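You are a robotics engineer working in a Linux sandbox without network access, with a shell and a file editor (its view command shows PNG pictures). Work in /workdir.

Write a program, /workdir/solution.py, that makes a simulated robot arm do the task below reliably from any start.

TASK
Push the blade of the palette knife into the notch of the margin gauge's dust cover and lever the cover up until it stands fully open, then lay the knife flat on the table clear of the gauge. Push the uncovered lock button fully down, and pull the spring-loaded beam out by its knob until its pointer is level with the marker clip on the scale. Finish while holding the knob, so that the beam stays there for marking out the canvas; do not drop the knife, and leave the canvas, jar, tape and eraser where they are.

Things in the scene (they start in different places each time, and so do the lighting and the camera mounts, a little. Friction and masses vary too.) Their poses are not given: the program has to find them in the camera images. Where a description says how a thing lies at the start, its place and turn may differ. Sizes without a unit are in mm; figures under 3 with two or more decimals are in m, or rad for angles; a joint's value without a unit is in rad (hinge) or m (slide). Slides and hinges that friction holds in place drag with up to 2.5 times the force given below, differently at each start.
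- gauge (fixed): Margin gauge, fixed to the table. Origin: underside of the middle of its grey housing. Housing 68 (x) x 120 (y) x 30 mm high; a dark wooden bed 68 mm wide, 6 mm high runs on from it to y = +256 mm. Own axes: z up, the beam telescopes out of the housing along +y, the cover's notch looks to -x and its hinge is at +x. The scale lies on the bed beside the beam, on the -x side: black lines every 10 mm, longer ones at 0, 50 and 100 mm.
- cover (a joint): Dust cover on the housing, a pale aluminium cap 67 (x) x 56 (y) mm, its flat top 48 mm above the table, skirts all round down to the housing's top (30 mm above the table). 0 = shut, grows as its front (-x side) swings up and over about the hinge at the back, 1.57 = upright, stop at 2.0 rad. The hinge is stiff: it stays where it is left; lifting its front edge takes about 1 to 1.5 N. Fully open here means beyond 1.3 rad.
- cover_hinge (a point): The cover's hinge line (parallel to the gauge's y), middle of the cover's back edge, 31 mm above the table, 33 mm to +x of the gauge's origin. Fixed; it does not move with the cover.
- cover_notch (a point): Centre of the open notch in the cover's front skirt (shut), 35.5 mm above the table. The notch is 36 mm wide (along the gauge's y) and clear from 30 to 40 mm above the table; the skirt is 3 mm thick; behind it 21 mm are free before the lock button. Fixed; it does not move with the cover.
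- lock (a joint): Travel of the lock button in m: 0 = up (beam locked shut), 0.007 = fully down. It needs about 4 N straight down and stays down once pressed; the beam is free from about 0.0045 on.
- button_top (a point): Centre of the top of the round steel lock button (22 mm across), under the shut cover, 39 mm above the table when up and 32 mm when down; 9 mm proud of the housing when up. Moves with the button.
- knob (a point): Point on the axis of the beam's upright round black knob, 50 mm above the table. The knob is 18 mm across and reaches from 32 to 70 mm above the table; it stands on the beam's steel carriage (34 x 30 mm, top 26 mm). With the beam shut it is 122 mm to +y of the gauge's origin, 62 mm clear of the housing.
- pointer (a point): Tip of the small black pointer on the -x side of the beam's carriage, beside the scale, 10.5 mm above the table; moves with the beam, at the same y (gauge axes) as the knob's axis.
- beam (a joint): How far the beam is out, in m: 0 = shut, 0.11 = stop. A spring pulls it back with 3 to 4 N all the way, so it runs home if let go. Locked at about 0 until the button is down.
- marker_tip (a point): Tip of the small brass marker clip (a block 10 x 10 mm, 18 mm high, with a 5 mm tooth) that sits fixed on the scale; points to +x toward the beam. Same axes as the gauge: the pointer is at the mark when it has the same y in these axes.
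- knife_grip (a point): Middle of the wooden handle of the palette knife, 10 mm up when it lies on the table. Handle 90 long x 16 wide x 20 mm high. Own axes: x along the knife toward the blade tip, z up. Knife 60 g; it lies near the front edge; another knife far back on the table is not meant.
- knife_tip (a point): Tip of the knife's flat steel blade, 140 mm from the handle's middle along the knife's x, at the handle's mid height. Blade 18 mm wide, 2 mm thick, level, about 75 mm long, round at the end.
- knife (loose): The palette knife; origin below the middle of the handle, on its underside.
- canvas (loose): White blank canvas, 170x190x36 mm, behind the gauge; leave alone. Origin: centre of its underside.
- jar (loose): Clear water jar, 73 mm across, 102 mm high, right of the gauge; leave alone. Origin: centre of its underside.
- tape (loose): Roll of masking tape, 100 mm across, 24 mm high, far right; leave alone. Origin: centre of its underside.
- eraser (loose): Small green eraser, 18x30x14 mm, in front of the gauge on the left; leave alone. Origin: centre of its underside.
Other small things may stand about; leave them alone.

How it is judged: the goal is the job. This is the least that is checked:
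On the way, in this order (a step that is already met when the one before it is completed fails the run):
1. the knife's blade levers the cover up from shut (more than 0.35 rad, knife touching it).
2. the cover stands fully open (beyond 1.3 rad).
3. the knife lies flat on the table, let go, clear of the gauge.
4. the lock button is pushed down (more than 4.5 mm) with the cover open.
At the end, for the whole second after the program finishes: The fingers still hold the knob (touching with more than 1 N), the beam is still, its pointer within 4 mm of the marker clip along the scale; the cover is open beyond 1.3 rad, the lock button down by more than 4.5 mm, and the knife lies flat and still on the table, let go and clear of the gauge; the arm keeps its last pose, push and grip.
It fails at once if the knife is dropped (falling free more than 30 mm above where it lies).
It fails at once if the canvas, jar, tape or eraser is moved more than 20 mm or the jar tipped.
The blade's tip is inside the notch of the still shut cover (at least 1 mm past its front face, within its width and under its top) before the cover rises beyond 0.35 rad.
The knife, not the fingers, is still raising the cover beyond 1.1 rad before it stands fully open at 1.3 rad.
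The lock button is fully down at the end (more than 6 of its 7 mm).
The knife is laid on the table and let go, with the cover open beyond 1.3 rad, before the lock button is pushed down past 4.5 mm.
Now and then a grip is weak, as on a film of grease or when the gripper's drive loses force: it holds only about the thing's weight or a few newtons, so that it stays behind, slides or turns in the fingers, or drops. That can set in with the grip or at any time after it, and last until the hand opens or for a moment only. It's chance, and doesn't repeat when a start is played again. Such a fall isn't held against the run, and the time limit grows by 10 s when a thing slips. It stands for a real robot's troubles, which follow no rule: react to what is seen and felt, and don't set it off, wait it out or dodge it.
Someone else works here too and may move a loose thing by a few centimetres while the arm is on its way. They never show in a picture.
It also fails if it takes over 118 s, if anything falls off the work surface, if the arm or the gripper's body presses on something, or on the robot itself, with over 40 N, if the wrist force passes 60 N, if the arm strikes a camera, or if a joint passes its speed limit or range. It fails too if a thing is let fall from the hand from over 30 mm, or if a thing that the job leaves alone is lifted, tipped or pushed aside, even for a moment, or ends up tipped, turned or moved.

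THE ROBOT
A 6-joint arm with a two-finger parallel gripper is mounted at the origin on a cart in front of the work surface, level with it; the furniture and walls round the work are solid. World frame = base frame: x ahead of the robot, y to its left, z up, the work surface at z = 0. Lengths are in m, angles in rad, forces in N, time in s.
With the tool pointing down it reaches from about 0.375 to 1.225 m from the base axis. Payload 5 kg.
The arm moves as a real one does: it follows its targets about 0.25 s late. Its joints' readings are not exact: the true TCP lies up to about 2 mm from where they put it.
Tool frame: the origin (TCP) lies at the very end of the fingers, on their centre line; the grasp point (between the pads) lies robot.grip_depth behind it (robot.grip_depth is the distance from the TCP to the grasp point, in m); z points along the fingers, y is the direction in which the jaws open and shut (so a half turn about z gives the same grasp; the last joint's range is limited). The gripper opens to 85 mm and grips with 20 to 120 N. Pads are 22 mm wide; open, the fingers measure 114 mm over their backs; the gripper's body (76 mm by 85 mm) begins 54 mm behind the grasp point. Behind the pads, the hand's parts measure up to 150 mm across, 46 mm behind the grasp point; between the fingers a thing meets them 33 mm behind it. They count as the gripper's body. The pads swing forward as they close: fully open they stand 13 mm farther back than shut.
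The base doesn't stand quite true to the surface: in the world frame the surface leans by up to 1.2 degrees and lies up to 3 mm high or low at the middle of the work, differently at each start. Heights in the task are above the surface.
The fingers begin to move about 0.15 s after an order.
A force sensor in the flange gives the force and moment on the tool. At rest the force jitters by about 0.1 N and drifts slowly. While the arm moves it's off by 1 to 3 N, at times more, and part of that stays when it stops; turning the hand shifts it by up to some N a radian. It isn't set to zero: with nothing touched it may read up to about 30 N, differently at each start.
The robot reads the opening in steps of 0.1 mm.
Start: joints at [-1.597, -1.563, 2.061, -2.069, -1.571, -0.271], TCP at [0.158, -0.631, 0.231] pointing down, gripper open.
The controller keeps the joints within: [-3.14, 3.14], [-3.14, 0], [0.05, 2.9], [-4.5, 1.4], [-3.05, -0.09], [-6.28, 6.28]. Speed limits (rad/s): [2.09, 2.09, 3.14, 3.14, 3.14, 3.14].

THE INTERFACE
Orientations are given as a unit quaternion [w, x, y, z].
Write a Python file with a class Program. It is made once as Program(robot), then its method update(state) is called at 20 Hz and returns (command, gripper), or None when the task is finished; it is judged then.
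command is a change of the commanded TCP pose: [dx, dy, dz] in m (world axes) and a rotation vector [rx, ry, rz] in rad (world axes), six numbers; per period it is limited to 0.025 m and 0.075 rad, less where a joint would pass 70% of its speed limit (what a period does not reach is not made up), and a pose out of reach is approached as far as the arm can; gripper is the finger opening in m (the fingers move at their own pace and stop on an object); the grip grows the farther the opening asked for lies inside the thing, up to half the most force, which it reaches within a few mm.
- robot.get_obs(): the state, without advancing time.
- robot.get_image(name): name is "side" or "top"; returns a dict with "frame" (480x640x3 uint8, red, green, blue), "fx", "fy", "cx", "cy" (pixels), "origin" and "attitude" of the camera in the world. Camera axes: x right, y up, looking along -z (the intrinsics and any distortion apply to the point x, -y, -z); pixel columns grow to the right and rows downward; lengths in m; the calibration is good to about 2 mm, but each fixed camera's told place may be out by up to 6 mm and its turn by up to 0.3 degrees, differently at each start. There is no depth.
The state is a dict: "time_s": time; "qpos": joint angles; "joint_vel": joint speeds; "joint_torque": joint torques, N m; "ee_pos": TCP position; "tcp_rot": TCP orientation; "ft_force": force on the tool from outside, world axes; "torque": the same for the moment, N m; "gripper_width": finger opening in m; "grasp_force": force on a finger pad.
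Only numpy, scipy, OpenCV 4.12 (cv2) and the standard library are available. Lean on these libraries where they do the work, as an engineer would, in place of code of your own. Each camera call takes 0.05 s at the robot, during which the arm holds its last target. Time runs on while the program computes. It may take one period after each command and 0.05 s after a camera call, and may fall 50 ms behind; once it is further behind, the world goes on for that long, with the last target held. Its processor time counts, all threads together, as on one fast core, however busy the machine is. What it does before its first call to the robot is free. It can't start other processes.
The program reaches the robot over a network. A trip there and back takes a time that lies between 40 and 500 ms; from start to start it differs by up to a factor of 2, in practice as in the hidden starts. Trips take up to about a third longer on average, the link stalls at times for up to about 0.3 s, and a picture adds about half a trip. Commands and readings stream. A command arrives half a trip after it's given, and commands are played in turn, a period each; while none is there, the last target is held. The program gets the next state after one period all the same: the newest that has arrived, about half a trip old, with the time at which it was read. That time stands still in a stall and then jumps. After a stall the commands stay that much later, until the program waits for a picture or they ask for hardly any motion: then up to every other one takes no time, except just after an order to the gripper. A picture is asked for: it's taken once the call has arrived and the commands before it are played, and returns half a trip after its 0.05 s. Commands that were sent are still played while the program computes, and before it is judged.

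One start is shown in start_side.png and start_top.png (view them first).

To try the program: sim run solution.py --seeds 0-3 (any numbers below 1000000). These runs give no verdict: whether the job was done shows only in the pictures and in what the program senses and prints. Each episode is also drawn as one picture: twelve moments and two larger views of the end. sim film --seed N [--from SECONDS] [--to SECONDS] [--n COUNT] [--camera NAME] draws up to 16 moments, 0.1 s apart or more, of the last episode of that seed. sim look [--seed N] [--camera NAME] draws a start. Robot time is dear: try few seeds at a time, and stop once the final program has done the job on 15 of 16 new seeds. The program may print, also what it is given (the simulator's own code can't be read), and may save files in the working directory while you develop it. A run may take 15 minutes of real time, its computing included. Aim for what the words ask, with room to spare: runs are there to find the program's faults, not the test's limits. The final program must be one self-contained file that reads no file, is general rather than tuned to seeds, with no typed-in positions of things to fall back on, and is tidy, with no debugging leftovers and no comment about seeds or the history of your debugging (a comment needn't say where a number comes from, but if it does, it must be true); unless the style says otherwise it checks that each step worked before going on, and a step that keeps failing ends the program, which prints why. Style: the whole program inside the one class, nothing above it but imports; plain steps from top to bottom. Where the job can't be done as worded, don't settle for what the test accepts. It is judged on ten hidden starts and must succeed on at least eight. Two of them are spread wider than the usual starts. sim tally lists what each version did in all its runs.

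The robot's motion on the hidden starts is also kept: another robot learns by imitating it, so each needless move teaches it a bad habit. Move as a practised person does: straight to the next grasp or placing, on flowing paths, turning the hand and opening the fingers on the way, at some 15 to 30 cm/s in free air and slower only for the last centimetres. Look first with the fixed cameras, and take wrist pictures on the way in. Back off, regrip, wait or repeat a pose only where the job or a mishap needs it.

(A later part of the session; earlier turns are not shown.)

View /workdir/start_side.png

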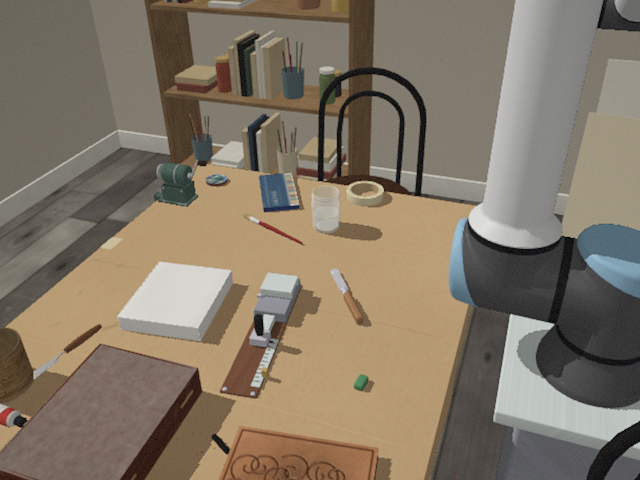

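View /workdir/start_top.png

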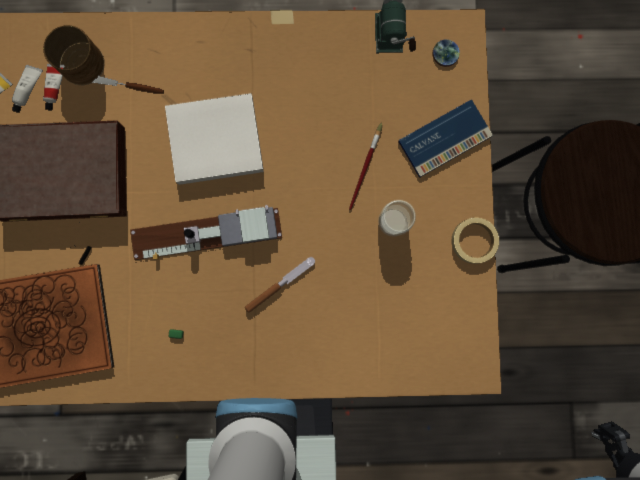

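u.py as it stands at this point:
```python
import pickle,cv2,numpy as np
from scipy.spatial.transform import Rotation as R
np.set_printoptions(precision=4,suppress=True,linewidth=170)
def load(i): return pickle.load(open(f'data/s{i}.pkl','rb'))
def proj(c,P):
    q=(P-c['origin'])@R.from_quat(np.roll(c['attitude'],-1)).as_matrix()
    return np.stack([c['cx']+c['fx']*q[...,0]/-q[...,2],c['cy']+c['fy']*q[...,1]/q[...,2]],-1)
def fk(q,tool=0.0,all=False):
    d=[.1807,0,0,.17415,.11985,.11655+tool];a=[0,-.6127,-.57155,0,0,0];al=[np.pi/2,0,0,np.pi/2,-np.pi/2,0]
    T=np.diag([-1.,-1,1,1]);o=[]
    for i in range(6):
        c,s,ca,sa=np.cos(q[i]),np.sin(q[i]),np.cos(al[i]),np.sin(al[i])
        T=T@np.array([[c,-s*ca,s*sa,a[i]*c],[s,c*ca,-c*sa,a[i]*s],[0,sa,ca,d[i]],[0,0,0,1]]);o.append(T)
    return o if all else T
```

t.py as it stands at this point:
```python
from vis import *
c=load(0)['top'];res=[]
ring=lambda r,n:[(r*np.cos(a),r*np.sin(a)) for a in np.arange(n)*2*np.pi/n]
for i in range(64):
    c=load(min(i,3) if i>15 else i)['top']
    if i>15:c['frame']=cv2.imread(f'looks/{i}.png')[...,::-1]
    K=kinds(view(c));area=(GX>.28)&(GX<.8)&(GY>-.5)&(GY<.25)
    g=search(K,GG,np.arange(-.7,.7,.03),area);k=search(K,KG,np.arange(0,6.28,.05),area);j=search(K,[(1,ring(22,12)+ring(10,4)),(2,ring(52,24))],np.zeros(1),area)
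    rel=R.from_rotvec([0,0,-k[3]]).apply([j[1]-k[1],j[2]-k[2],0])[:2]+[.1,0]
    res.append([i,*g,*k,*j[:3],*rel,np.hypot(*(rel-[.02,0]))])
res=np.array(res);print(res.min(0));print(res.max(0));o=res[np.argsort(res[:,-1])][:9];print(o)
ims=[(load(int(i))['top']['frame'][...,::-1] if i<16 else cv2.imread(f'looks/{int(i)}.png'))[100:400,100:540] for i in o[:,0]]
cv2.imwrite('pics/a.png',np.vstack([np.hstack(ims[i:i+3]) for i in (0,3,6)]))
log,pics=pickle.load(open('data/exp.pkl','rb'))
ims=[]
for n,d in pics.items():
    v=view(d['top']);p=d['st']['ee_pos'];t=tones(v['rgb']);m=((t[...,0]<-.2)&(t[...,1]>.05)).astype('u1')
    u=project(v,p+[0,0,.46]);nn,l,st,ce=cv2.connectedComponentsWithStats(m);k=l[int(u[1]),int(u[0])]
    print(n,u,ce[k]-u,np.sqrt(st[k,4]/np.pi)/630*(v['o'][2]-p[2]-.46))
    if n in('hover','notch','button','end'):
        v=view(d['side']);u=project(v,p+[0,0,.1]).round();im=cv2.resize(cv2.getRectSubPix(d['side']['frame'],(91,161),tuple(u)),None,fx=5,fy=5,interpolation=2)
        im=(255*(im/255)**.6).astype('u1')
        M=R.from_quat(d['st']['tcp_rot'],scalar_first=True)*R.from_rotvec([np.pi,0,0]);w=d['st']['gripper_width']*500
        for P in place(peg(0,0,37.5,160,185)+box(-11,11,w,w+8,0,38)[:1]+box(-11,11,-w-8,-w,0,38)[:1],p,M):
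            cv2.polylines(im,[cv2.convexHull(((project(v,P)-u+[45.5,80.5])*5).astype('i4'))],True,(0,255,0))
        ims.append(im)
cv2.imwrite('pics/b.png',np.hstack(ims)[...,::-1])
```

```bash
cd /workdir; cat > solution.py <<'E'
import cv2
import numpy as np
from scipy.spatial.transform import Rotation


class Program:
    """Lever the gauge's cover open with the knife, unlock the beam and pull it to the mark.

    The arm is stiff and its readings come late, so heights are measured by sight and touch
    only confirms them. Things are located by fitting simple solids to both pictures. Their
    poses (x, y, z, yaw[, pitch[, roll]]) are kept as the cameras see them; `self.offset`,
    found by looking at the hand, is how far that lies from the robot's own coordinates.
    Poses are in m and rad; points in a thing's own axes are in mm.
    """

    PERIOD = 0.05
    TRIES = 4
    FAST, NEAR, SLOW = 0.26, 0.15, 0.06  # m/s
    TURN_RATE = 1.25                     # rad/s
    OVER_JAR = 0.125                     # fingertip height that clears everything
    OPENING = 0.036                      # jaws before a grasp
    GRIP_AT = 20                         # mm from the handle's middle toward the blade
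    GRIP_HEIGHT = 5                      # mm from the table to the fingertips on the handle
    COVER_Y, KNOB_Y = -15, 122           # mm along the gauge
    CELL = 0.003                         # grid of the table maps
    FINE = 4                             # drawing samples per pixel
    TONES = np.float32([[1.5, -1.5, 0], [0, -1, 1], [0.1, 0.1, 0.1]])
    WOOD, METAL, TABLE = range(3)

    def __init__(self, robot):
        cv2.setNumThreads(1)
        self.robot = robot
        self.cells = np.moveaxis(np.mgrid[0.2:0.9:self.CELL, -0.6:0.45:self.CELL], 0, -1)
        self.offset = np.zeros(3)
        self.opening = self.OPENING
        self.cover_angle = 0.0
        self.steps = self.job()

    def update(self, state):
        self.state = state
        try:
            return next(self.steps), self.opening
        except StopIteration:
            return None
        except RuntimeError as reason:
            print(f"Stopped: {reason}.")
            return None

    # ------------------------------------------------------------------ the steps

    def job(self):
        self.survey()
        for _ in range(self.TRIES):
            if not (yield from self.pick_knife()):
                continue
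            if not self.cover_is_open() and (yield from self.bring_blade_to_notch()):
                yield from self.lever_cover()
            if (yield from self.lay_knife()) and self.cover_is_open():
                break
        else:
            raise RuntimeError("the knife could not be laid down" if self.cover_is_open()
                               else "the cover could not be levered open with the knife")
        yield from self.press_button()
        for _ in range(self.TRIES):
            if (yield from self.grip_knob()) and (yield from self.pull_to_mark()):
                return
            yield from self.return_beam()
        raise RuntimeError("the beam could not be held at the mark")

    def survey(self):
        """Find the gauge, its marker, the knife, the jar and the free table."""
        x_axis = Rotation.from_quat(self.state["tcp_rot"], scalar_first=True).apply([1, 0, 0])
        self.target = np.r_[self.state["ee_pos"], np.arctan2(x_axis[1], x_axis[0]), 0, 0]
        self.side_shift = np.zeros(3)
        top, side = self.picture("top"), self.picture("side")
        self.empty_scene = {view["name"]: view["rgb"] for view in (top, side)}
        maps = self.table_maps(top, 0.01)
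        self.find_gauge(top, side, maps)
        side["origin"] = side["origin"] + self.side_shift
        self.knife = np.r_[0, 0, self.gauge[2], 0]
        if not self.find_knife([top, side], height_doubt=0.005):
            raise RuntimeError("the knife is not to be seen")
        self.find_obstacles(top, maps)

    def pick_knife(self):
        """Stop over the knife, see where it and the hand are now, and grip the handle."""
        self.opening = self.OPENING
        above = self.knife_grasp()
        above[2] = self.OVER_JAR
        rise = np.r_[self.target[:2], max(self.target[2], self.OVER_JAR), self.target[3:]]
        yield from self.move((rise, self.FAST), (above, self.FAST))
        views = yield from self.look("top", "side")
        self.find_hand(views)
        if not self.find_knife(views[::-1]):
            print("The knife is out of sight; moving the arm aside.")
            aside = Rotation.from_euler("z", -0.6).apply(self.target[:3])
            yield from self.move((np.r_[aside[:2], 0.2, self.target[3:]], self.FAST))
            if not self.find_knife((yield from self.look("top", "side"))):
                raise RuntimeError("the knife is lost")
            return False

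        grasp = self.knife_grasp()
        if not (yield from self.move((self.raised(grasp, 0.07), self.FAST),
                                     (self.raised(grasp, 0.015), self.NEAR),
                                     (grasp, self.SLOW), unless=self.bump_guard())):
            return False
        for _ in range(2):
            yield from self.set_jaws(0.008)
            if self.knife_is_firm() or self.jaws_are_empty():
                break
            print("The grip on the knife is weak; gripping again.")
            yield from self.set_jaws(self.OPENING)
        if not self.knife_is_firm():
            print("The knife is not in the fingers.")
            yield from self.set_jaws(self.OPENING)
            return False
        # The hand is symmetric: from here on its yaw is counted toward the blade.
        self.target[3] = self.nearest_angle(self.target[3], self.knife[3], np.pi)
        self.held = np.array([-self.grip_at / 1000, 0, -self.GRIP_HEIGHT / 1000, 0, 0])
        self.table_at_knife = self.knife[:3] - self.offset
        return True

    def bring_blade_to_notch(self):
        """Carry the knife to just before the notch and measure how it sits in the hand."""
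        yaw = self.nearest_angle(self.gauge[3], self.target[3], 2 * np.pi)
        height = self.on_cover([-52, 0, 4], self.cover_angle)[2]
        goal = self.tip_to([-78, self.COVER_Y, height], yaw)
        if not (yield from self.move(*self.carry(goal), unless=self.jaws_are_empty)):
            return False
        views = yield from self.look("top", "side")
        self.find_hand(views)
        if not (self.knife_is_firm() and self.find_held_knife(views) and abs(self.held[4]) < 0.08):
            print("The knife has slipped on the way.")
            return False
        # The jaws centre the blade, so any sideways shift seen is the cameras' error.
        self.offset += Rotation.from_euler("z", yaw).apply([0, self.held[1], 0])
        self.held[1] = 0
        return True

    def lever_cover(self):
        """Push the blade into the notch, swing its tip about the hinge and draw it back."""
        inside = self.on_cover([-52, 0, 4], self.cover_angle)
        arc = [self.on_cover([-52, 0, 13], a) for a in np.linspace(self.cover_angle, 1.75, 16)]
        tips = [([-60, self.COVER_Y, inside[2]], self.SLOW), (inside - [3, 0, 0], self.SLOW),
                (inside, 0.015), *[(tip, 0.07) for tip in arc]]
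        bumped = self.bump_guard()
        yield from self.move(*[(self.tip_to(tip, self.target[3]), speed) for tip, speed in tips],
                             unless=lambda: bumped() or not self.knife_is_firm())

    def lay_knife(self):
        """Take the knife to the nearest free place, check it and the cover, and set it down."""
        if not self.jaws_are_empty():
            yield from self.move(*self.way_to_free_place(), unless=self.jaws_are_empty)
        views = yield from self.look("side")
        self.find_cover(*views)
        if self.jaws_are_empty():
            print("The knife has slipped out of the fingers.")
            self.knife[:2] = self.held_pose(self.held)[:2]
            self.knife[3] = self.target[3]
            return False
        self.find_held_knife(views)
        underside = self.place([self.grip_at, 0, 10], self.held)[2] - 0.01
        down = self.target.copy()
        down[2] = self.table_height(down) + max(-underside, 0)
        yield from self.move((self.raised(down, 0.0035), self.SLOW), unless=self.bump_guard())
        touched = yield from self.feel_down(down[2] - 0.006, 0.003, 0.0013, lambda: self.push() > 4)
        if touched:
            yield self.step(np.r_[down[:2], self.state["ee_pos"][2], down[3:]])
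        yield from self.set_jaws(self.OPENING)
        self.knife = np.r_[self.held_pose(self.held)[:2],
                           self.table_height(down) + self.offset[2], self.target[3]]
        return touched and self.state["gripper_width"] > 0.025

    def press_button(self):
        """Push the lock button to its stop with the shut fingertips."""
        top = self.hand_to([0, self.COVER_Y, 39])
        clear = self.raised(self.target, 0.03)
        over = np.r_[0.8 * clear[:2] + 0.2 * top[:2], top[2] + 0.025, clear[3:]]
        yield from self.move((clear, self.NEAR), (over, self.FAST),
                             (self.hand_to([-15, self.COVER_Y, 60]), self.FAST),
                             (self.raised(top, 0.012), self.NEAR),
                             (self.raised(top, 0.004), self.SLOW), jaws=(clear[2], 0.0))
        yield from self.settle()
        if not (yield from self.feel_down(top[2] - 0.006, 0.01, 0.005, lambda: (
                self.push() > 2.5 or self.state["grasp_force"] > 1))):
            raise RuntimeError("the lock button was not felt")
        met = self.state["ee_pos"][2]
        yield from self.move((np.r_[top[:2], self.last_free - 0.0066, top[3:]], 0.02))
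        stopped = yield from self.feel_down(met - 0.009, 0.0015, 0.0006, lambda: self.push() > 13)
        if not stopped or self.state["ee_pos"][2] > met - 0.003:
            raise RuntimeError("the lock button does not go down to its stop")
        self.offset[2] = self.gauge[2] + 0.032 - self.state["ee_pos"][2]

    def grip_knob(self):
        """Take the knob lightly, with one finger behind it so that it cannot slide out."""
        grasp = self.hand_to([0, self.KNOB_Y + 1.5, 48])
        if np.linalg.norm((grasp - self.target)[:3]) > 0.02:
            yield from self.move((self.hand_to([0, self.COVER_Y, 55]), self.NEAR),
                                 (self.hand_to([0, 40, 88]), self.FAST),
                                 (self.raised(grasp, 0.042), self.FAST),
                                 (grasp, 0.1), jaws=(self.target[2] + 0.015, self.OPENING))
        yield from self.settle()
        yield from self.set_jaws(0.0165)
        return self.knob_is_held()

    def pull_to_mark(self):
        """Pull the beam out and correct it until the pointer is seen at the marker."""
        goal = self.hand_to([0, self.mark, 48])
        for _ in range(self.TRIES):
            yield from self.move((goal, 0.08), unless=lambda: not self.knob_is_held())
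            yield from self.settle(tare=False)
            error = self.mark - self.find_pointer(self.picture("side"))
            yield from self.wait(0.1)
            if not self.knob_is_held() or abs(error) > 10:
                break
            if abs(error) < 1.8:
                print(f"Done: the pointer is seen {abs(error):.1f} mm from the marker.")
                return True
            goal[:3] = self.place([0, error, 0], np.r_[goal[:3], self.gauge[3]])
        return False

    def return_beam(self):
        """Lead the beam home and let go, ready for a new grip."""
        print("The knob is not held properly; gripping again.")
        if self.jaws_are_empty():
            self.opening = self.OPENING
            yield from self.move((self.raised(self.target, 0.045), self.NEAR),
                                 (self.hand_to([0, self.KNOB_Y + 1.5, 93]), self.NEAR))
        yield from self.move((self.hand_to([0, self.KNOB_Y + 1.5, 48]), 0.1))
        yield from self.set_jaws(self.OPENING)

    # ------------------------------------------------------------------ checks

    def cover_is_open(self):
        return self.cover_angle > 1.45

    def jaws_are_empty(self):
        return self.state["gripper_width"] < self.opening + 0.002 and self.state["grasp_force"] < 0.1

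    def knife_is_firm(self):
        return 0.012 < self.state["gripper_width"] < 0.0175 and self.state["grasp_force"] > 25

    def knob_is_held(self):
        return 0.016 < self.state["gripper_width"] < 0.0195 and self.state["grasp_force"] > 8

    def push(self):
        """Upward force on the hand since it last stood free."""
        return self.state["ft_force"][2] - self.rest_force[2]

    def bump_guard(self):
        start = self.state["ft_force"]
        return lambda: np.linalg.norm(self.state["ft_force"] - start) > 18

    # ------------------------------------------------------------------ planning

    def knife_grasp(self):
        """Hand pose on the handle, moved along it if the jar is in the knuckles' way."""
        jar = self.local(np.r_[self.jar, 0], self.knife)
        spots = np.arange(-24, 33, 4)
        gaps = np.hypot(np.maximum(abs(jar[0] - spots) - 14, 0), max(abs(jar[1]) - 68, 0)) - 37
        self.grip_at = spots[np.argmax(10 * np.minimum(gaps, 15) - abs(spots - self.GRIP_AT))]
        spot = self.place([self.grip_at, 0, self.GRIP_HEIGHT], self.knife) - self.offset
        return np.r_[spot, self.nearest_angle(self.knife[3], self.target[3], np.pi), 0, 0]

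    def hand_to(self, point):
        """Hand pose with the fingertips at a point of the gauge and the jaws along its beam."""
        return np.r_[self.place(point, self.gauge[:4]) - self.offset,
                     self.nearest_angle(self.gauge[3], self.target[3], np.pi), 0, 0]

    def tip_to(self, point, yaw):
        """Hand pose that puts the held knife's tip at a point of the gauge."""
        tip = Rotation.from_euler("z", yaw).apply(self.place([140, 0, 10], self.held))
        return np.r_[self.hand_to(point)[:3] - tip, yaw, 0, 0]

    def on_cover(self, points, angle):
        """Gauge coordinates of points given from the middle of the hinge on the shut cover."""
        return Rotation.from_euler("y", angle).apply(points) + [33, self.COVER_Y, 31]

    def knife_line(self, hand):
        """Points along the held knife for a pose of the hand."""
        line = self.grid(np.linspace(-45, 140, 12) - self.grip_at, [0], [0])
        return self.place(line, hand) + self.offset

    def carry(self, goal):
        """Legs of an arch to the goal, no higher than what the knife swings over."""
        start = self.target
        swept = np.vstack([self.knife_line(pose) for pose in np.linspace(start, goal, 20)])
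        height = goal[2] + 0.015
        if self.distance_to_gauge(swept).min() < 0.025:
            height = 0.095
        if np.linalg.norm(swept[:, :2] - self.jar, axis=1).min() < 0.11:
            height = self.OVER_JAR + 0.015
        up, over = start.copy(), start + 0.85 * (goal - start)
        up[2] = over[2] = height
        over[3] = goal[3]
        return (up, self.NEAR), (over, self.FAST), (goal, self.NEAR)

    def way_to_free_place(self):
        """Legs that draw the knife off the gauge and end above the nearest free table."""
        line = self.knife_line(self.target)
        shifts = self.grid(*[np.arange(-0.3, 0.3, 0.01)] * 2, [0])
        points = line + shifts[:, None]
        index = np.float32((points[..., :2] - self.cells[0, 0]) / self.CELL)
        room = cv2.remap(self.room, index[..., 1], index[..., 0], cv2.INTER_LINEAR).min(axis=1)
        jar = np.linalg.norm(self.target[:2] + shifts[:, :2] - self.jar, axis=1)
        reach = np.linalg.norm(self.target[:2] + shifts[:, :2], axis=1)
        cost = (np.linalg.norm(shifts, axis=1) + 20 * np.maximum(0.055 - room, 0)
                + (reach < 0.34) + (jar < 0.14)
                + (self.local(points[:, -1], self.gauge)[:, 0] > -60))
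        goal = self.target + np.r_[shifts[np.argmin(cost)], 0, 0, 0]
        goal[2] = self.table_height(goal) + 0.03
        legs = []
        if self.distance_to_gauge(line).min() < 0.03:
            back = min(-55 - self.local(line[-1], self.gauge)[0], 0)
            spot = self.place([back, 0, 0], np.r_[self.target[:3], self.gauge[3]])
            legs.append((np.r_[spot, self.target[3:]], self.NEAR))
        return [*legs, (goal, self.NEAR)]

    def distance_to_gauge(self, points):
        beyond = abs(self.local(points, self.gauge)[:, :2] - [0, 93]) - [34, 163]
        return np.linalg.norm(np.maximum(beyond, 0), axis=1) / 1000

    def table_height(self, pose):
        """Height of the leaning table, from its heights under the gauge and the knife."""
        gauge = self.gauge[:3] - self.offset
        span = self.table_at_knife - gauge
        slope = span[2] * span[:2] / (span[:2] @ span[:2] + 0.1 ** 2)
        return gauge[2] + slope @ (pose[:2] - gauge[:2])

    # ------------------------------------------------------------------ motion

    def step(self, pose):
        """The command that takes the target to a pose."""
        turn = self.rotation(pose) * self.rotation(self.target).inv()
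        command = np.r_[pose[:3] - self.target[:3], turn.as_rotvec()]
        self.target = np.array(pose)
        return command

    def move(self, *legs, unless=None, jaws=None):
        """Flow through (pose, speed) legs; stop and return False if `unless` comes true.

        `jaws` is (height, opening): the opening is ordered once the hand is above that height.
        """
        poses, times = [self.target], [0.0]
        for pose, speed in legs:
            change = pose - poses[-1]
            times.append(times[-1] + max(np.linalg.norm(change[:3]) / speed,
                                         np.linalg.norm(change[3:]) / self.TURN_RATE, 1e-6))
            poses.append(pose)
        window = np.hanning(9)[1:-1]
        clock = np.arange(2 - len(window), times[-1] / self.PERIOD + len(window)) * self.PERIOD
        path = [np.convolve(np.interp(clock, times, values), window / window.sum(), "valid")
                for values in np.transpose(poses)]
        for pose in np.transpose(path):
            if unless and unless():
                yield from self.move((np.r_[self.state["ee_pos"], self.target[3:]], self.FAST))
                return False
            if jaws and pose[2] > jaws[0]:
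                self.opening = jaws[1]
            yield self.step(pose)
        return True

    def feel_down(self, lowest, speed, lead, felt):
        """Sink until `felt`, never aiming more than `lead` below the last height read."""
        self.last_free = self.state["ee_pos"][2]
        for _ in range(round(10 / self.PERIOD)):
            if felt():
                return True
            self.last_free = self.state["ee_pos"][2]
            if self.last_free < lowest:
                break
            sink = np.clip(self.target[2] - self.last_free + lead, 0, speed * self.PERIOD)
            yield self.step(self.raised(self.target, -sink))
        return False

    def wait(self, seconds):
        for _ in range(round(seconds / self.PERIOD)):
            yield np.zeros(6)

    def settle(self, tare=True):
        """Wait for the arm to arrive."""
        for _ in range(20):
            if np.linalg.norm(self.state["ee_pos"] - self.target[:3]) < 0.0015:
                break
            yield np.zeros(6)
        if tare:
            self.rest_force = self.state["ft_force"]

    def set_jaws(self, opening):
        """Order an opening and wait until the fingers reach it or have stopped on something."""
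        self.opening = opening
        start = width = self.state["gripper_width"]
        since = self.state["time_s"]
        for _ in range(40):
            yield np.zeros(6)
            if abs(self.state["gripper_width"] - width) > 0.00025:
                width, since = self.state["gripper_width"], self.state["time_s"]
            stopped = abs(width - start) > 0.002 and self.state["time_s"] - since > 0.12
            if stopped or start < opening < width + 0.006:
                break

    def look(self, *names):
        """Take pictures with the arm at rest."""
        yield from self.wait(0.35)
        views = [self.picture(name) for name in names]
        self.state = self.robot.get_obs()
        self.rest_force = self.state["ft_force"]
        return views

    # ------------------------------------------------------------------ finding things

    def find_gauge(self, top, side, maps):
        """Fit the gauge and its marker, and shift the side camera to agree with the top one."""
        probes = [(self.METAL, np.vstack([self.grid([-29, 0, 29], [-54, 0, 55]),
                                          self.grid([-26], range(115, 230, 22))])),
                  (self.WOOD, np.vstack([self.grid([-27, 27], [68, 95]),
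                                         self.grid([-10, 28], [160, 200, 240])])),
                  (self.TABLE, self.grid([-42, 44], [-50, 40, 130, 245]))]
        yaws = np.arange(-0.9, 0.9, 0.03)
        score, spot, yaw = self.search(maps, probes, yaws)
        if score < 0.4:
            raise RuntimeError("the gauge is not to be seen")
        pose = np.r_[spot, 0, yaw, 0, 0]

        marks = np.arange(135, 238)
        strip = self.place(self.grid([-35, -33, -31, -29], marks, [24]), pose)
        blueness = self.sample(top, strip.reshape(4, -1, 3))[..., 1].mean(axis=0)
        mark = marks[cv2.blur(blueness[None], (9, 1)).argmin()]

        def scenes(x):
            shapes = self.put(self.gauge_shapes(x[6] * 1000), x[:6])
            return [(top, shapes), (dict(side, origin=side["origin"] + x[7] * side["right"]), shapes)]

        x = self.fit(scenes, np.r_[pose, mark / 1000, 0],
                     [0.01, 0.01, 0.01, 0.05, 0.002, 0.002, 0.002, 0.01],
                     [0.001, 0.001, 0.001, 0.005, 0.02, 0.01, 0.001, 0.001], (4, 3, 2, 1.5, 1, 0.7, 0.7))
        self.gauge, self.mark, self.side_shift = x[:6], x[6] * 1000, x[7] * side["right"]

    def find_knife(self, views, height_doubt=1e-5):
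        """Locate the knife on the table, searching the views in turn."""
        probes = [(self.METAL, self.grid(range(-32, 37, 11), [-5, 5])),
                  (self.WOOD, self.grid(range(-140, -58, 16), [-3, 3])),
                  (self.TABLE, np.vstack([self.grid([-130, -100, -70], [-26, 26]),
                                          self.grid([-25, 0, 25], [-17, 17]), [[48, 0], [-162, 0]]]))]
        height = self.knife[2]
        for view in views:
            score, blade, yaw = self.search(self.table_maps(view, height + 0.01), probes,
                                            np.arange(0, 2 * np.pi, 0.05), thin=True)
            if score > 0.5:
                break
        else:
            return False
        start = np.r_[self.place([-100, 0, 0], np.r_[blade, height, yaw]), yaw]
        shapes = self.knife_shapes()
        self.knife = self.fit(lambda x: [(view, self.put(shapes, x)) for view in views], start,
                              [0.005, 0.005, height_doubt, 0.05], [0.001, 0.001, 0.001, 0.01],
                              hidden=self.arm_outline())
        return True

    def find_obstacles(self, top, maps):
        """Locate the jar and map the distance from each cell to anything but the knife."""
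        probes = [(self.METAL, np.vstack([self.circle(10), self.circle(22)])),
                  (self.TABLE, self.circle(52))]
        _, self.jar, _ = self.search(self.table_maps(top, 0.04), probes, np.zeros(1))
        cells = self.cells.reshape(-1, 2)
        along = self.local(np.c_[cells, np.zeros(len(cells))], self.knife)
        knife = (abs(along[:, :2] - [47, 0]) < [105, 20]).all(axis=1).reshape(maps[0].shape)
        free = cv2.medianBlur(np.uint8((maps[self.TABLE] > 0.4) | knife), 3)
        self.room = cv2.distanceTransform(free, cv2.DIST_L2, 5) * self.CELL

    def find_hand(self, views):
        """Measure how far the cameras see the hand from where the joints put it."""
        views = [dict(view, backdrop=self.empty_scene[view["name"]]) for view in views]
        shapes = [self.hand_shapes(view["name"]) for view in views]
        self.offset = self.fit(
            lambda x: [(view, [part + x for part in parts]) for view, parts in zip(views, shapes)],
            self.offset, [0.01] * 3, [0.001] * 3, (4, 3, 3, 2, 1.5, 1, 0.7, 0.7))

    def find_held_knife(self, views):
        """Measure the knife's pose in the hand; False if it is not recognised there."""
        shapes, hidden, side = self.knife_shapes(), self.arm_outline(), views[-1]
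        pivot = np.array([self.grip_at, 0, 10])
        centre = self.place(pivot, self.held)
        tilted = [np.r_[centre - self.place(pivot, [0, 0, 0, 0, pitch]), 0, pitch]
                  for pitch in np.arange(-0.4, 0.7, 0.05)]
        best = self.best_match(side, [self.put(shapes, self.held_pose(x)) for x in tilted], hidden)
        sideways = 0.003 if len(views) > 1 else 1e-5
        held = self.fit(lambda x: [(view, self.put(shapes, self.held_pose(x))) for view in views],
                        tilted[best], [0.01, sideways, 0.003, 1e-4, 0.05],
                        [0.001, 0.001, 0.001, 0.01, 0.01], hidden=hidden)
        blade = self.place(self.grid(range(75, 136, 5), [0], [10]), self.held_pose(held))
        if self.classify(side, blade[None])[self.METAL].mean() < 0.7:
            return False
        self.held = held
        return True

    def find_cover(self, side):
        angles = np.arange(0, 2.01, 0.08)
        self.cover_angle = angles[self.best_match(
            side, [self.put(self.housing_shapes(a), self.gauge) for a in angles], self.arm_outline())]

    def find_pointer(self, side):
        """The pointer's place along the gauge in mm, from the carriage that bears it."""
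        def shapes(y):
            return self.put(self.gauge_shapes(self.mark, y, self.cover_angle), self.gauge)

        hidden = self.arm_outline()
        places = np.arange(self.KNOB_Y, 234, 5.0)
        start = places[self.best_match(side, [shapes(y) for y in places], hidden)]
        return self.fit(lambda x: [(side, shapes(x[0]))], [start], [5], [1], hidden=hidden)[0]

    # ------------------------------------------------------------------ shapes
    # A shape is a set of points whose convex outline has one colour; later ones cover earlier ones.

    def gauge_shapes(self, mark, knob=KNOB_Y, cover_angle=0.0):
        screws = [self.drum(3.5, 7.5, 9) + [x, y, 0] for x in (-26, 26) for y in (-65, 250)]
        bed = self.grid([-33.7, 33.7], [-69.2, 255.6], [3.2, 5.3])
        scale = self.grid([-33.5, -16.5], [109.7, 234.7], [8.5])
        return [bed, *screws, scale, *self.housing_shapes(cover_angle),
                *self.block([-11.5, 11.5], [60, knob - 15], [12, 23]),
                *self.block([-17, 17], [knob - 15, knob + 15], [10, 26]),
                self.drum(8.3, 29.5, 69) + [0, knob, 0],
                *self.block([-40, -30], [mark - 5, mark + 5], [7, 24])]

    def housing_shapes(self, cover_angle):
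        cover = self.block([-66, 0.5], [-27.8, 27.8], [0, 17])
        if cover_angle > 1:
            cover[2] = self.grid([-66], [-27.8, 27.8], [0, 17])
        return [*self.block([-33.4, 33.4], [-59.8, 59.8], [8, 30]),
                *[self.on_cover(face, cover_angle) for face in cover]]

    def knife_shapes(self):
        blade = np.vstack([self.drum(9, 9, 11) + [131, 0, 0], self.grid([61], [-9, 9], [9, 11])])
        ferrule = self.grid([45, 68], [-4.5, 4.5], [6, 14])
        handle = self.drum(1, -44, 45)[:, ::-1] * [1, 8.3, 10.3] + [0, 0, 10]
        return [blade, ferrule, handle]

    def hand_shapes(self, camera):
        """The parts of the wrist and hand that a camera sees best, in robot coordinates."""
        hand, arm = self.hand_pose(), np.r_[self.state["ee_pos"], self.state["qpos"][0]]
        link = self.drum(46, -165, 0)[:, ::-1] + [0, 0, 289]
        if camera == "top":
            return self.put([link, self.drum(46, 230, 325), self.drum(45.5, 326, 330)], arm)
        half = self.state["gripper_width"] * 500
        pads = [self.grid([-11, 11], [s * half, s * (half + 7)], [1, 38]) for s in (-1, 1)]
        return self.put([*pads, self.drum(37, 125, 185), self.drum(45, 185, 225),
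                         self.drum(45, 228, 260)], hand) + self.put([link], arm)

    def arm_outline(self):
        """Generous solids round the hand and arm, as the cameras see them."""
        half = self.state["gripper_width"] * 500 + 13
        fingers = self.grid([-14, 14], [-half, half], [-1, 45])
        knuckles = np.vstack([self.grid([-22, 22], [-half, half], [42, 110]),
                              self.grid([-16, 16], [-72, 72], [70, 110])])
        wrist = self.drum(62, -185, 0)[:, ::-1] + [0, 0, 289]
        forearm = self.grid([-450, -60], [-200, 0], [240, 400])
        parts = (self.put([fingers, knuckles, self.drum(50, 115, 345)], self.hand_pose())
                 + self.put([wrist, forearm], np.r_[self.state["ee_pos"], self.state["qpos"][0]]))
        return [part + self.offset for part in parts]

    def block(self, xs, ys, zs):
        """A box as its outline, its +y face and its top."""
        return [self.grid(xs, ys, zs), self.grid(xs, ys[1:], zs), self.grid(xs, ys, zs[1:])]

    def drum(self, radius, bottom, top):
        rim = self.circle(radius)
        return np.column_stack([np.vstack([rim, rim]), np.repeat([bottom, top], len(rim))])

    @staticmethod
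    def circle(radius):
        angles = np.arange(24) * np.pi / 12
        return radius * np.column_stack([np.cos(angles), np.sin(angles)])

    @staticmethod
    def grid(*axes):
        return np.array(list(itertools.product(*axes)), float)

    # ------------------------------------------------------------------ pictures

    def picture(self, name):
        image = self.robot.get_image(name)
        axes = Rotation.from_quat(image["attitude"], scalar_first=True).as_matrix() * [1, -1, -1]
        lens = np.array([[image["fx"], 0, image["cx"]], [0, image["fy"], image["cy"]], [0, 0, 1]])
        return {"name": name, "rgb": np.float32(image["frame"]), "matrix": lens @ axes.T,
                "origin": image["origin"] + self.side_shift * (name == "side"), "right": axes[:, 0]}

    @staticmethod
    def project(view, points):
        rays = (points - view["origin"]) @ view["matrix"].T
        return rays[..., :2] / rays[..., 2:]

    def tones(self, rgb):
        """Redness, blueness and a little brightness, in logarithms so that shadows hardly show."""
        return cv2.transform(cv2.log(rgb + 15), self.TONES)

    def sample(self, view, points):
        pixels = np.float32(self.project(view, points))
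        return self.tones(cv2.remap(view["rgb"], pixels, None, cv2.INTER_LINEAR))

    def classify(self, view, points):
        """How much each of an array of points looks like wood, metal and bare table."""
        middle = self.cells[30:150:4, 60:260:4]
        table = self.sample(view, np.dstack([middle, np.zeros(middle.shape[:2])]))
        red, blue, _ = cv2.split(self.sample(view, points) - np.median(table, axis=(0, 1)))
        return np.clip([red / 0.08 - 0.4, np.minimum(-red, blue) / 0.1 - 0.5,
                        1.5 - np.maximum(abs(red) / 0.09, blue / 0.14)], 0, 1)

    def table_maps(self, view, height):
        return self.classify(view, np.dstack([self.cells, np.full(self.cells.shape[:2], height)]))

    def search(self, maps, probes, yaws, thin=False):
        """Score, place and yaw at which probes round a metal cell best meet their materials."""
        metal = np.uint8(maps[self.METAL] > 0.7)
        broad = cv2.morphologyEx(metal, cv2.MORPH_OPEN, np.ones((11, 11)))
        cells = np.flatnonzero(metal - broad if thin else broad)
        scores = np.zeros((len(yaws), len(cells)))
        for row, yaw in zip(scores, yaws):
            turn = Rotation.from_euler("z", yaw).as_matrix()[:2, :2] / (1000 * self.CELL)
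            row[:] = 1
            for kind, points in probes:
                alive = np.flatnonzero(row > 0.3)
                steps = np.rint(points @ turn.T).astype(int) @ [metal.shape[1], 1]
                row[alive] *= maps[kind].take(steps[:, None] + cells[alive], mode="clip").mean(axis=0)
        turns, spots = np.nonzero(scores >= scores.max() - 0.03)
        places = self.cells.reshape(-1, 2)[cells[spots]]
        near = np.linalg.norm(places - places[scores[turns, spots].argmax()], axis=1) < 0.03
        return scores.max(), places[near].mean(axis=0), np.angle(np.exp(1j * yaws[turns[near]]).sum())

    def window(self, view, shapes):
        """Corner and size of the part of a picture round some shapes."""
        pixels = self.project(view, np.vstack(shapes))
        limit = np.array(view["rgb"].shape[1::-1])
        corner = np.clip(pixels.min(axis=0).astype(int) - 8, 0, limit - 8)
        return corner, np.clip(pixels.max(axis=0).astype(int) + 10, corner + 8, limit) - corner

    def labels(self, view, shapes, window):
        """Finely sampled picture of which shape, counted from 1, is seen where."""
        corner, size = window
        image = np.zeros(size[::-1] * self.FINE, np.uint8)
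        for number, shape in enumerate(shapes, 1):
            pixels = (self.project(view, shape) - corner + 0.5) * self.FINE - 0.5
            cv2.fillConvexPoly(image, cv2.convexHull(np.int32(pixels * 16)), number, shift=4)
        return image

    def comparer(self, view, shapes, window, blur):
        """Colour the shapes from the picture; return a function giving picture minus drawing."""
        (left, top), (width, height) = window
        crop = np.s_[top:top + height, left:left + width]
        seen = view["rgb"][crop]
        centres = np.s_[self.FINE // 2::self.FINE]
        labels = self.labels(view, shapes, window)[centres, centres]
        palette = np.zeros((256, 1, 3), np.uint8)
        for number in range(len(shapes) + 1):
            pixels = seen[labels == number]
            palette[number] = np.median(pixels, axis=0) if len(pixels) else palette[number - 1]
        seen = self.tones(seen)

        def difference(view, shapes):
            fine = self.labels(view, shapes, window)
            drawn = np.float32(cv2.resize(cv2.applyColorMap(fine, palette), (width, height),
                                          interpolation=cv2.INTER_AREA))
            if "backdrop" in view:
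                bare = cv2.resize(np.float32(fine == 0), (width, height), interpolation=cv2.INTER_AREA)
                drawn += bare[..., None] * (view["backdrop"][crop] - palette[0])
            return cv2.GaussianBlur(seen - self.tones(drawn), (0, 0), blur).reshape(-1, 3)

        return difference

    def visible(self, view, hidden, window):
        return self.labels(view, hidden, window)[::self.FINE, ::self.FINE].ravel() == 0

    def best_match(self, view, choices, hidden):
        """Index of the list of shapes that explains the picture best."""
        window = self.window(view, [shape for shapes in choices for shape in shapes])
        visible = self.visible(view, hidden, window)
        errors = [self.comparer(view, shapes, window, 0.7)(view, shapes)[visible] for shapes in choices]
        return np.argmin([np.log1p((error ** 2).sum(axis=1) / 0.15 ** 2).sum() for error in errors])

    def fit(self, scenes, start, doubts, nudges, blurs=(1.5, 1.5, 1, 0.7, 0.7), hidden=()):
        """Adjust x until the (view, shapes) pairs of scenes(x) match, from blurred to sharp.

        Each round is one robust Gauss-Newton step with the shapes' colours read afresh.
        `doubts` say how far x may be from `start`, `nudges` are the steps for derivatives.
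        """
        x = np.array(start, float)
        for blur in blurs:
            normal = np.diag(np.power(doubts, -2.0))
            gradient = normal @ (x - start)
            nudged = [(scenes(x + nudge), scenes(x - nudge)) for nudge in np.diag(nudges)]
            for k, (view, shapes) in enumerate(scenes(x)):
                window = self.window(view, shapes)
                difference = self.comparer(view, shapes, window, blur)
                error = difference(view, shapes)
                weight = 100 * self.visible(view, hidden, window) / (1 + (error ** 2).sum(axis=1) / 0.15 ** 2)
                slopes = np.array([(difference(*more[k]) - difference(*less[k])).ravel() / (2 * size)
                                   for (more, less), size in zip(nudged, nudges)])
                weighted = slopes * np.repeat(weight, 3)
                normal += weighted @ slopes.T
                gradient += weighted @ error.ravel()
            x -= np.linalg.solve(normal, gradient)
        return x

    # ------------------------------------------------------------------ geometry

    def hand_pose(self):
        return np.r_[self.state["ee_pos"], self.target[3:]]

    def held_pose(self, held):
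        """Pose, as the cameras see it, of a knife with the given pose in the upright hand."""
        spot = self.place(held[:3] * 1000, self.hand_pose()) + self.offset
        return np.r_[spot, self.target[3] + held[3], held[4]]

    @staticmethod
    def rotation(pose):
        return Rotation.from_euler("ZYX", [*pose[3:], 0, 0][:3])

    def place(self, points, pose):
        """World position of points given in a thing's own axes."""
        return self.rotation(pose).apply(points) / 1000 + pose[:3]

    def local(self, points, pose):
        return self.rotation(pose).apply(points - pose[:3], inverse=True) * 1000

    def put(self, shapes, pose):
        matrix = self.rotation(pose).as_matrix().T / 1000
        return [shape @ matrix + pose[:3] for shape in shapes]

    @staticmethod
    def raised(pose, height):
        return pose + [0, 0, height, 0, 0, 0]

    @staticmethod
    def nearest_angle(angle, near, period):
        return angle + period * np.round((near - angle) / period)
E
sed -i '1i import itertools\n' solution.py
cat > off.py <<'E'
from u import *
import time
from solution import Program
class Rb:
    def get_image(s,n): return s.d[n]
def start(d):
    r=Rb();r.d=d;p=Program(r);p.state=d['st'];p.survey();return p
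def at(p,d,yaw=None):
    p.robot.d=d;p.state=d['st'];x=R.from_quat(d['st']['tcp_rot'],scalar_first=True).apply([1,0,0]);a=np.arctan2(x[1],x[0])
    p.target=np.r_[d['st']['ee_pos'],p.nearest_angle(a,0,np.pi),0,0]
    return [p.picture(n) for n in('top','side') if n in d]
def show(p,v,shapes,size=(110,160),k=4,c=None):
    u=(p.project(v,np.vstack(shapes)).mean(0) if c is None else p.project(v,c)).round()
    size=(size[0]|1,size[1]|1)
    im=cv2.resize(cv2.getRectSubPix(v['rgb'].astype('u1'),size,tuple(u)),None,fx=k,fy=k,interpolation=2);im=(255*(im/255)**.6).astype('u1')
    for P in shapes: cv2.polylines(im,[cv2.convexHull(((p.project(v,P)-u+np.array(size)/2)*k).astype('i4'))],True,(0,255,0))
    return im[...,::-1]
def tile(ims,n,f='pics/a.png'):
    ims=ims+[ims[0]*0]*(-len(ims)%n);cv2.imwrite(f,np.vstack([np.hstack(ims[i:i+n]) for i in range(0,len(ims),n)]))
E
cat > t.py <<'E'
from off import *
for i in range(16):
    t=time.process_time();p=start(load(i));print(i,p.gauge,round(p.mark,1),p.side_shift[0].round(4),p.knife,p.jar,round(time.process_time()-t,2))
p=start(load(3));log,pics=pickle.load(open('data/exp.pkl','rb'));ims=[]
p.grip_at=20;p.held=np.array([-.02,0,-.004,0,0])
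for n,d in pics.items():
    V=at(p,d);t=time.process_time();p.find_hand(V);print(n,p.offset,p.gauge[2]-p.offset[2],p.knife[2]-p.offset[2],time.process_time()-t)
    if n=='hover':print(p.find_knife(V[::-1]),p.knife)
    if n=='notch':print(p.find_held_knife(V),p.held)
    p.find_cover(V[1]);print(p.cover_angle)
    if n in('knob','end'):print(p.find_pointer(V[1]))
    if n in('hover','notch','button','end'): ims+=[show(p,v,[s+p.offset for s in p.hand_shapes(v['name'])],c=p.target[:3]+[0,0,.14]) for v in V]
tile(ims,4)
E
OMP_NUM_THREADS=1 python3 t.py
```

View /workdir/pics/a.png

```text
0 [ 0.6692 -0.0745  0.0043  0.2668  0.0135  0.0048] 186.4 0.0009 [ 0.5323 -0.0898  0.0082 -2.1138] [ 0.665 -0.285] 0.34
1 [ 0.574  -0.0783 -0.0093 -0.2939  0.0039  0.0038] 204.3 0.0056 [ 0.4639 -0.2294 -0.0103 -2.5947] [ 0.6435 -0.3311] 0.36
2 [ 0.6786 -0.0963 -0.0084 -0.2475 -0.0007  0.0108] 197.7 -0.0022 [ 0.5082 -0.1845 -0.0085  1.0719] [ 0.6737 -0.3063] 0.34
3 [ 0.5355 -0.0542 -0.0023  0.0482 -0.0071 -0.0051] 187.3 -0.0018 [ 0.5755 -0.2922 -0.0006  2.5039] [ 0.6624 -0.4079] 0.31
4 [ 0.5208  0.0552  0.0009 -0.1314  0.0021  0.0105] 185.0 0.0003 [ 0.4638 -0.2297 -0.003   0.4551] [ 0.6545 -0.333 ] 0.37
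5 [ 0.62   -0.0252 -0.0016 -0.2555  0.0087 -0.0078] 184.8 -0.0033 [ 0.4949 -0.1821  0.0044 -2.2692] [ 0.6506 -0.2974] 0.37
6 [ 0.6861  0.0012 -0.0009 -0.0744  0.0067  0.0009] 194.6 -0.0022 [ 0.4791 -0.2017  0.      0.4448] [ 0.5972 -0.3202] 0.34
7 [ 0.623  -0.012   0.0005 -0.1646 -0.0045  0.0116] 202.7 -0.0007 [ 0.3793 -0.1881 -0.0054 -1.7439] [ 0.6736 -0.2952] 0.35
8 [ 0.542   0.0155 -0.0151  0.1657  0.0145 -0.0055] 204.4 0.005 [ 0.4868 -0.1887 -0.0153 -1.2008] [ 0.6343 -0.3148] 0.33
9 [ 0.5654 -0.0042  0.0059  0.1714  0.0077 -0.0036] 185.8 0.0027 [ 0.5516 -0.2973  0.0096 -2.0682] [ 0.6305 -0.312 ] 0.33
10 [ 0.6832 -0.0499 -0.0071 -0.2122  0.0058  0.0003] 176.9 -0.0011 [ 0.4882 -0.1382 -0.0039  0.8754] [ 0.6356 -0.3283] 0.36
11 [ 0.5678 -0.0261  0.0017 -0.2839  0.0027 -0.0087] 203.9 -0.0153 [ 0.5191 -0.2432  0.0042 -1.3267] [ 0.6212 -0.291 ] 0.38
12 [ 0.6853 -0.0612 -0.0022 -0.1447  0.0072  0.0001] 205.2 0.0079 [ 0.4468 -0.1437  0.0013 -1.3629] [ 0.6707 -0.314 ] 0.34
13 [ 0.5408 -0.0701  0.0007 -0.1958 -0.0061 -0.0123] 179.8 -0.0001 [ 0.4173 -0.2529  0.0035  0.319 ] [ 0.6889 -0.2921] 0.36
14 [ 0.6783 -0.033   0.0029  0.2203  0.0017 -0.0055] 191.1 -0.0035 [ 0.5829 -0.0585  0.0042 -1.9718] [ 0.6316 -0.2785] 0.34
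15 [ 0.5421 -0.08   -0.0059 -0.2733  0.0029  0.013 ] 177.4 0.0032 [ 0.3785 -0.1973 -0.0054  1.1235] [ 0.6455 -0.3465] 0.38
hover [-0.0017 -0.0017  0.005 ] -0.007295052103299496 -0.005597950825787824 0.1483428370000004
True [ 0.5791 -0.2893 -0.0006  2.5436]
0.0
down [-0.0016 -0.0014  0.0053] -0.007574329037104596 -0.005877406296459526 0.14646016600000067
0.0
notch [-0.0009 -0.003   0.0035] -0.005730954757758469 -0.004034032017113399 0.17362578599999967
True [-0.0133 -0.0007 -0.0054  0.      0.005 ]
0.0
in [-0.0004 -0.004   0.0034] -0.005635120126400547 -0.003938197385755477 0.1733471160000004
0.0
up [-0.0022 -0.0032  0.0033] -0.005530094038434351 -0.0038331712977892817 0.1741849370000006
1.84
button [-0.0019 -0.0034  0.0028] -0.0050742902721281295 -0.00337736753148306 0.16554038300000062
1.84
knob [-0.0013 -0.0041  0.0023] -0.004532247122243939 -0.0028353243815988694 0.17703898799999962
2.0
170.31818882989708
end [-0.0019 -0.0056  0.0023] -0.004589762738844686 -0.0028928399981996158 0.178021459
2.0
196.93300162154316
```

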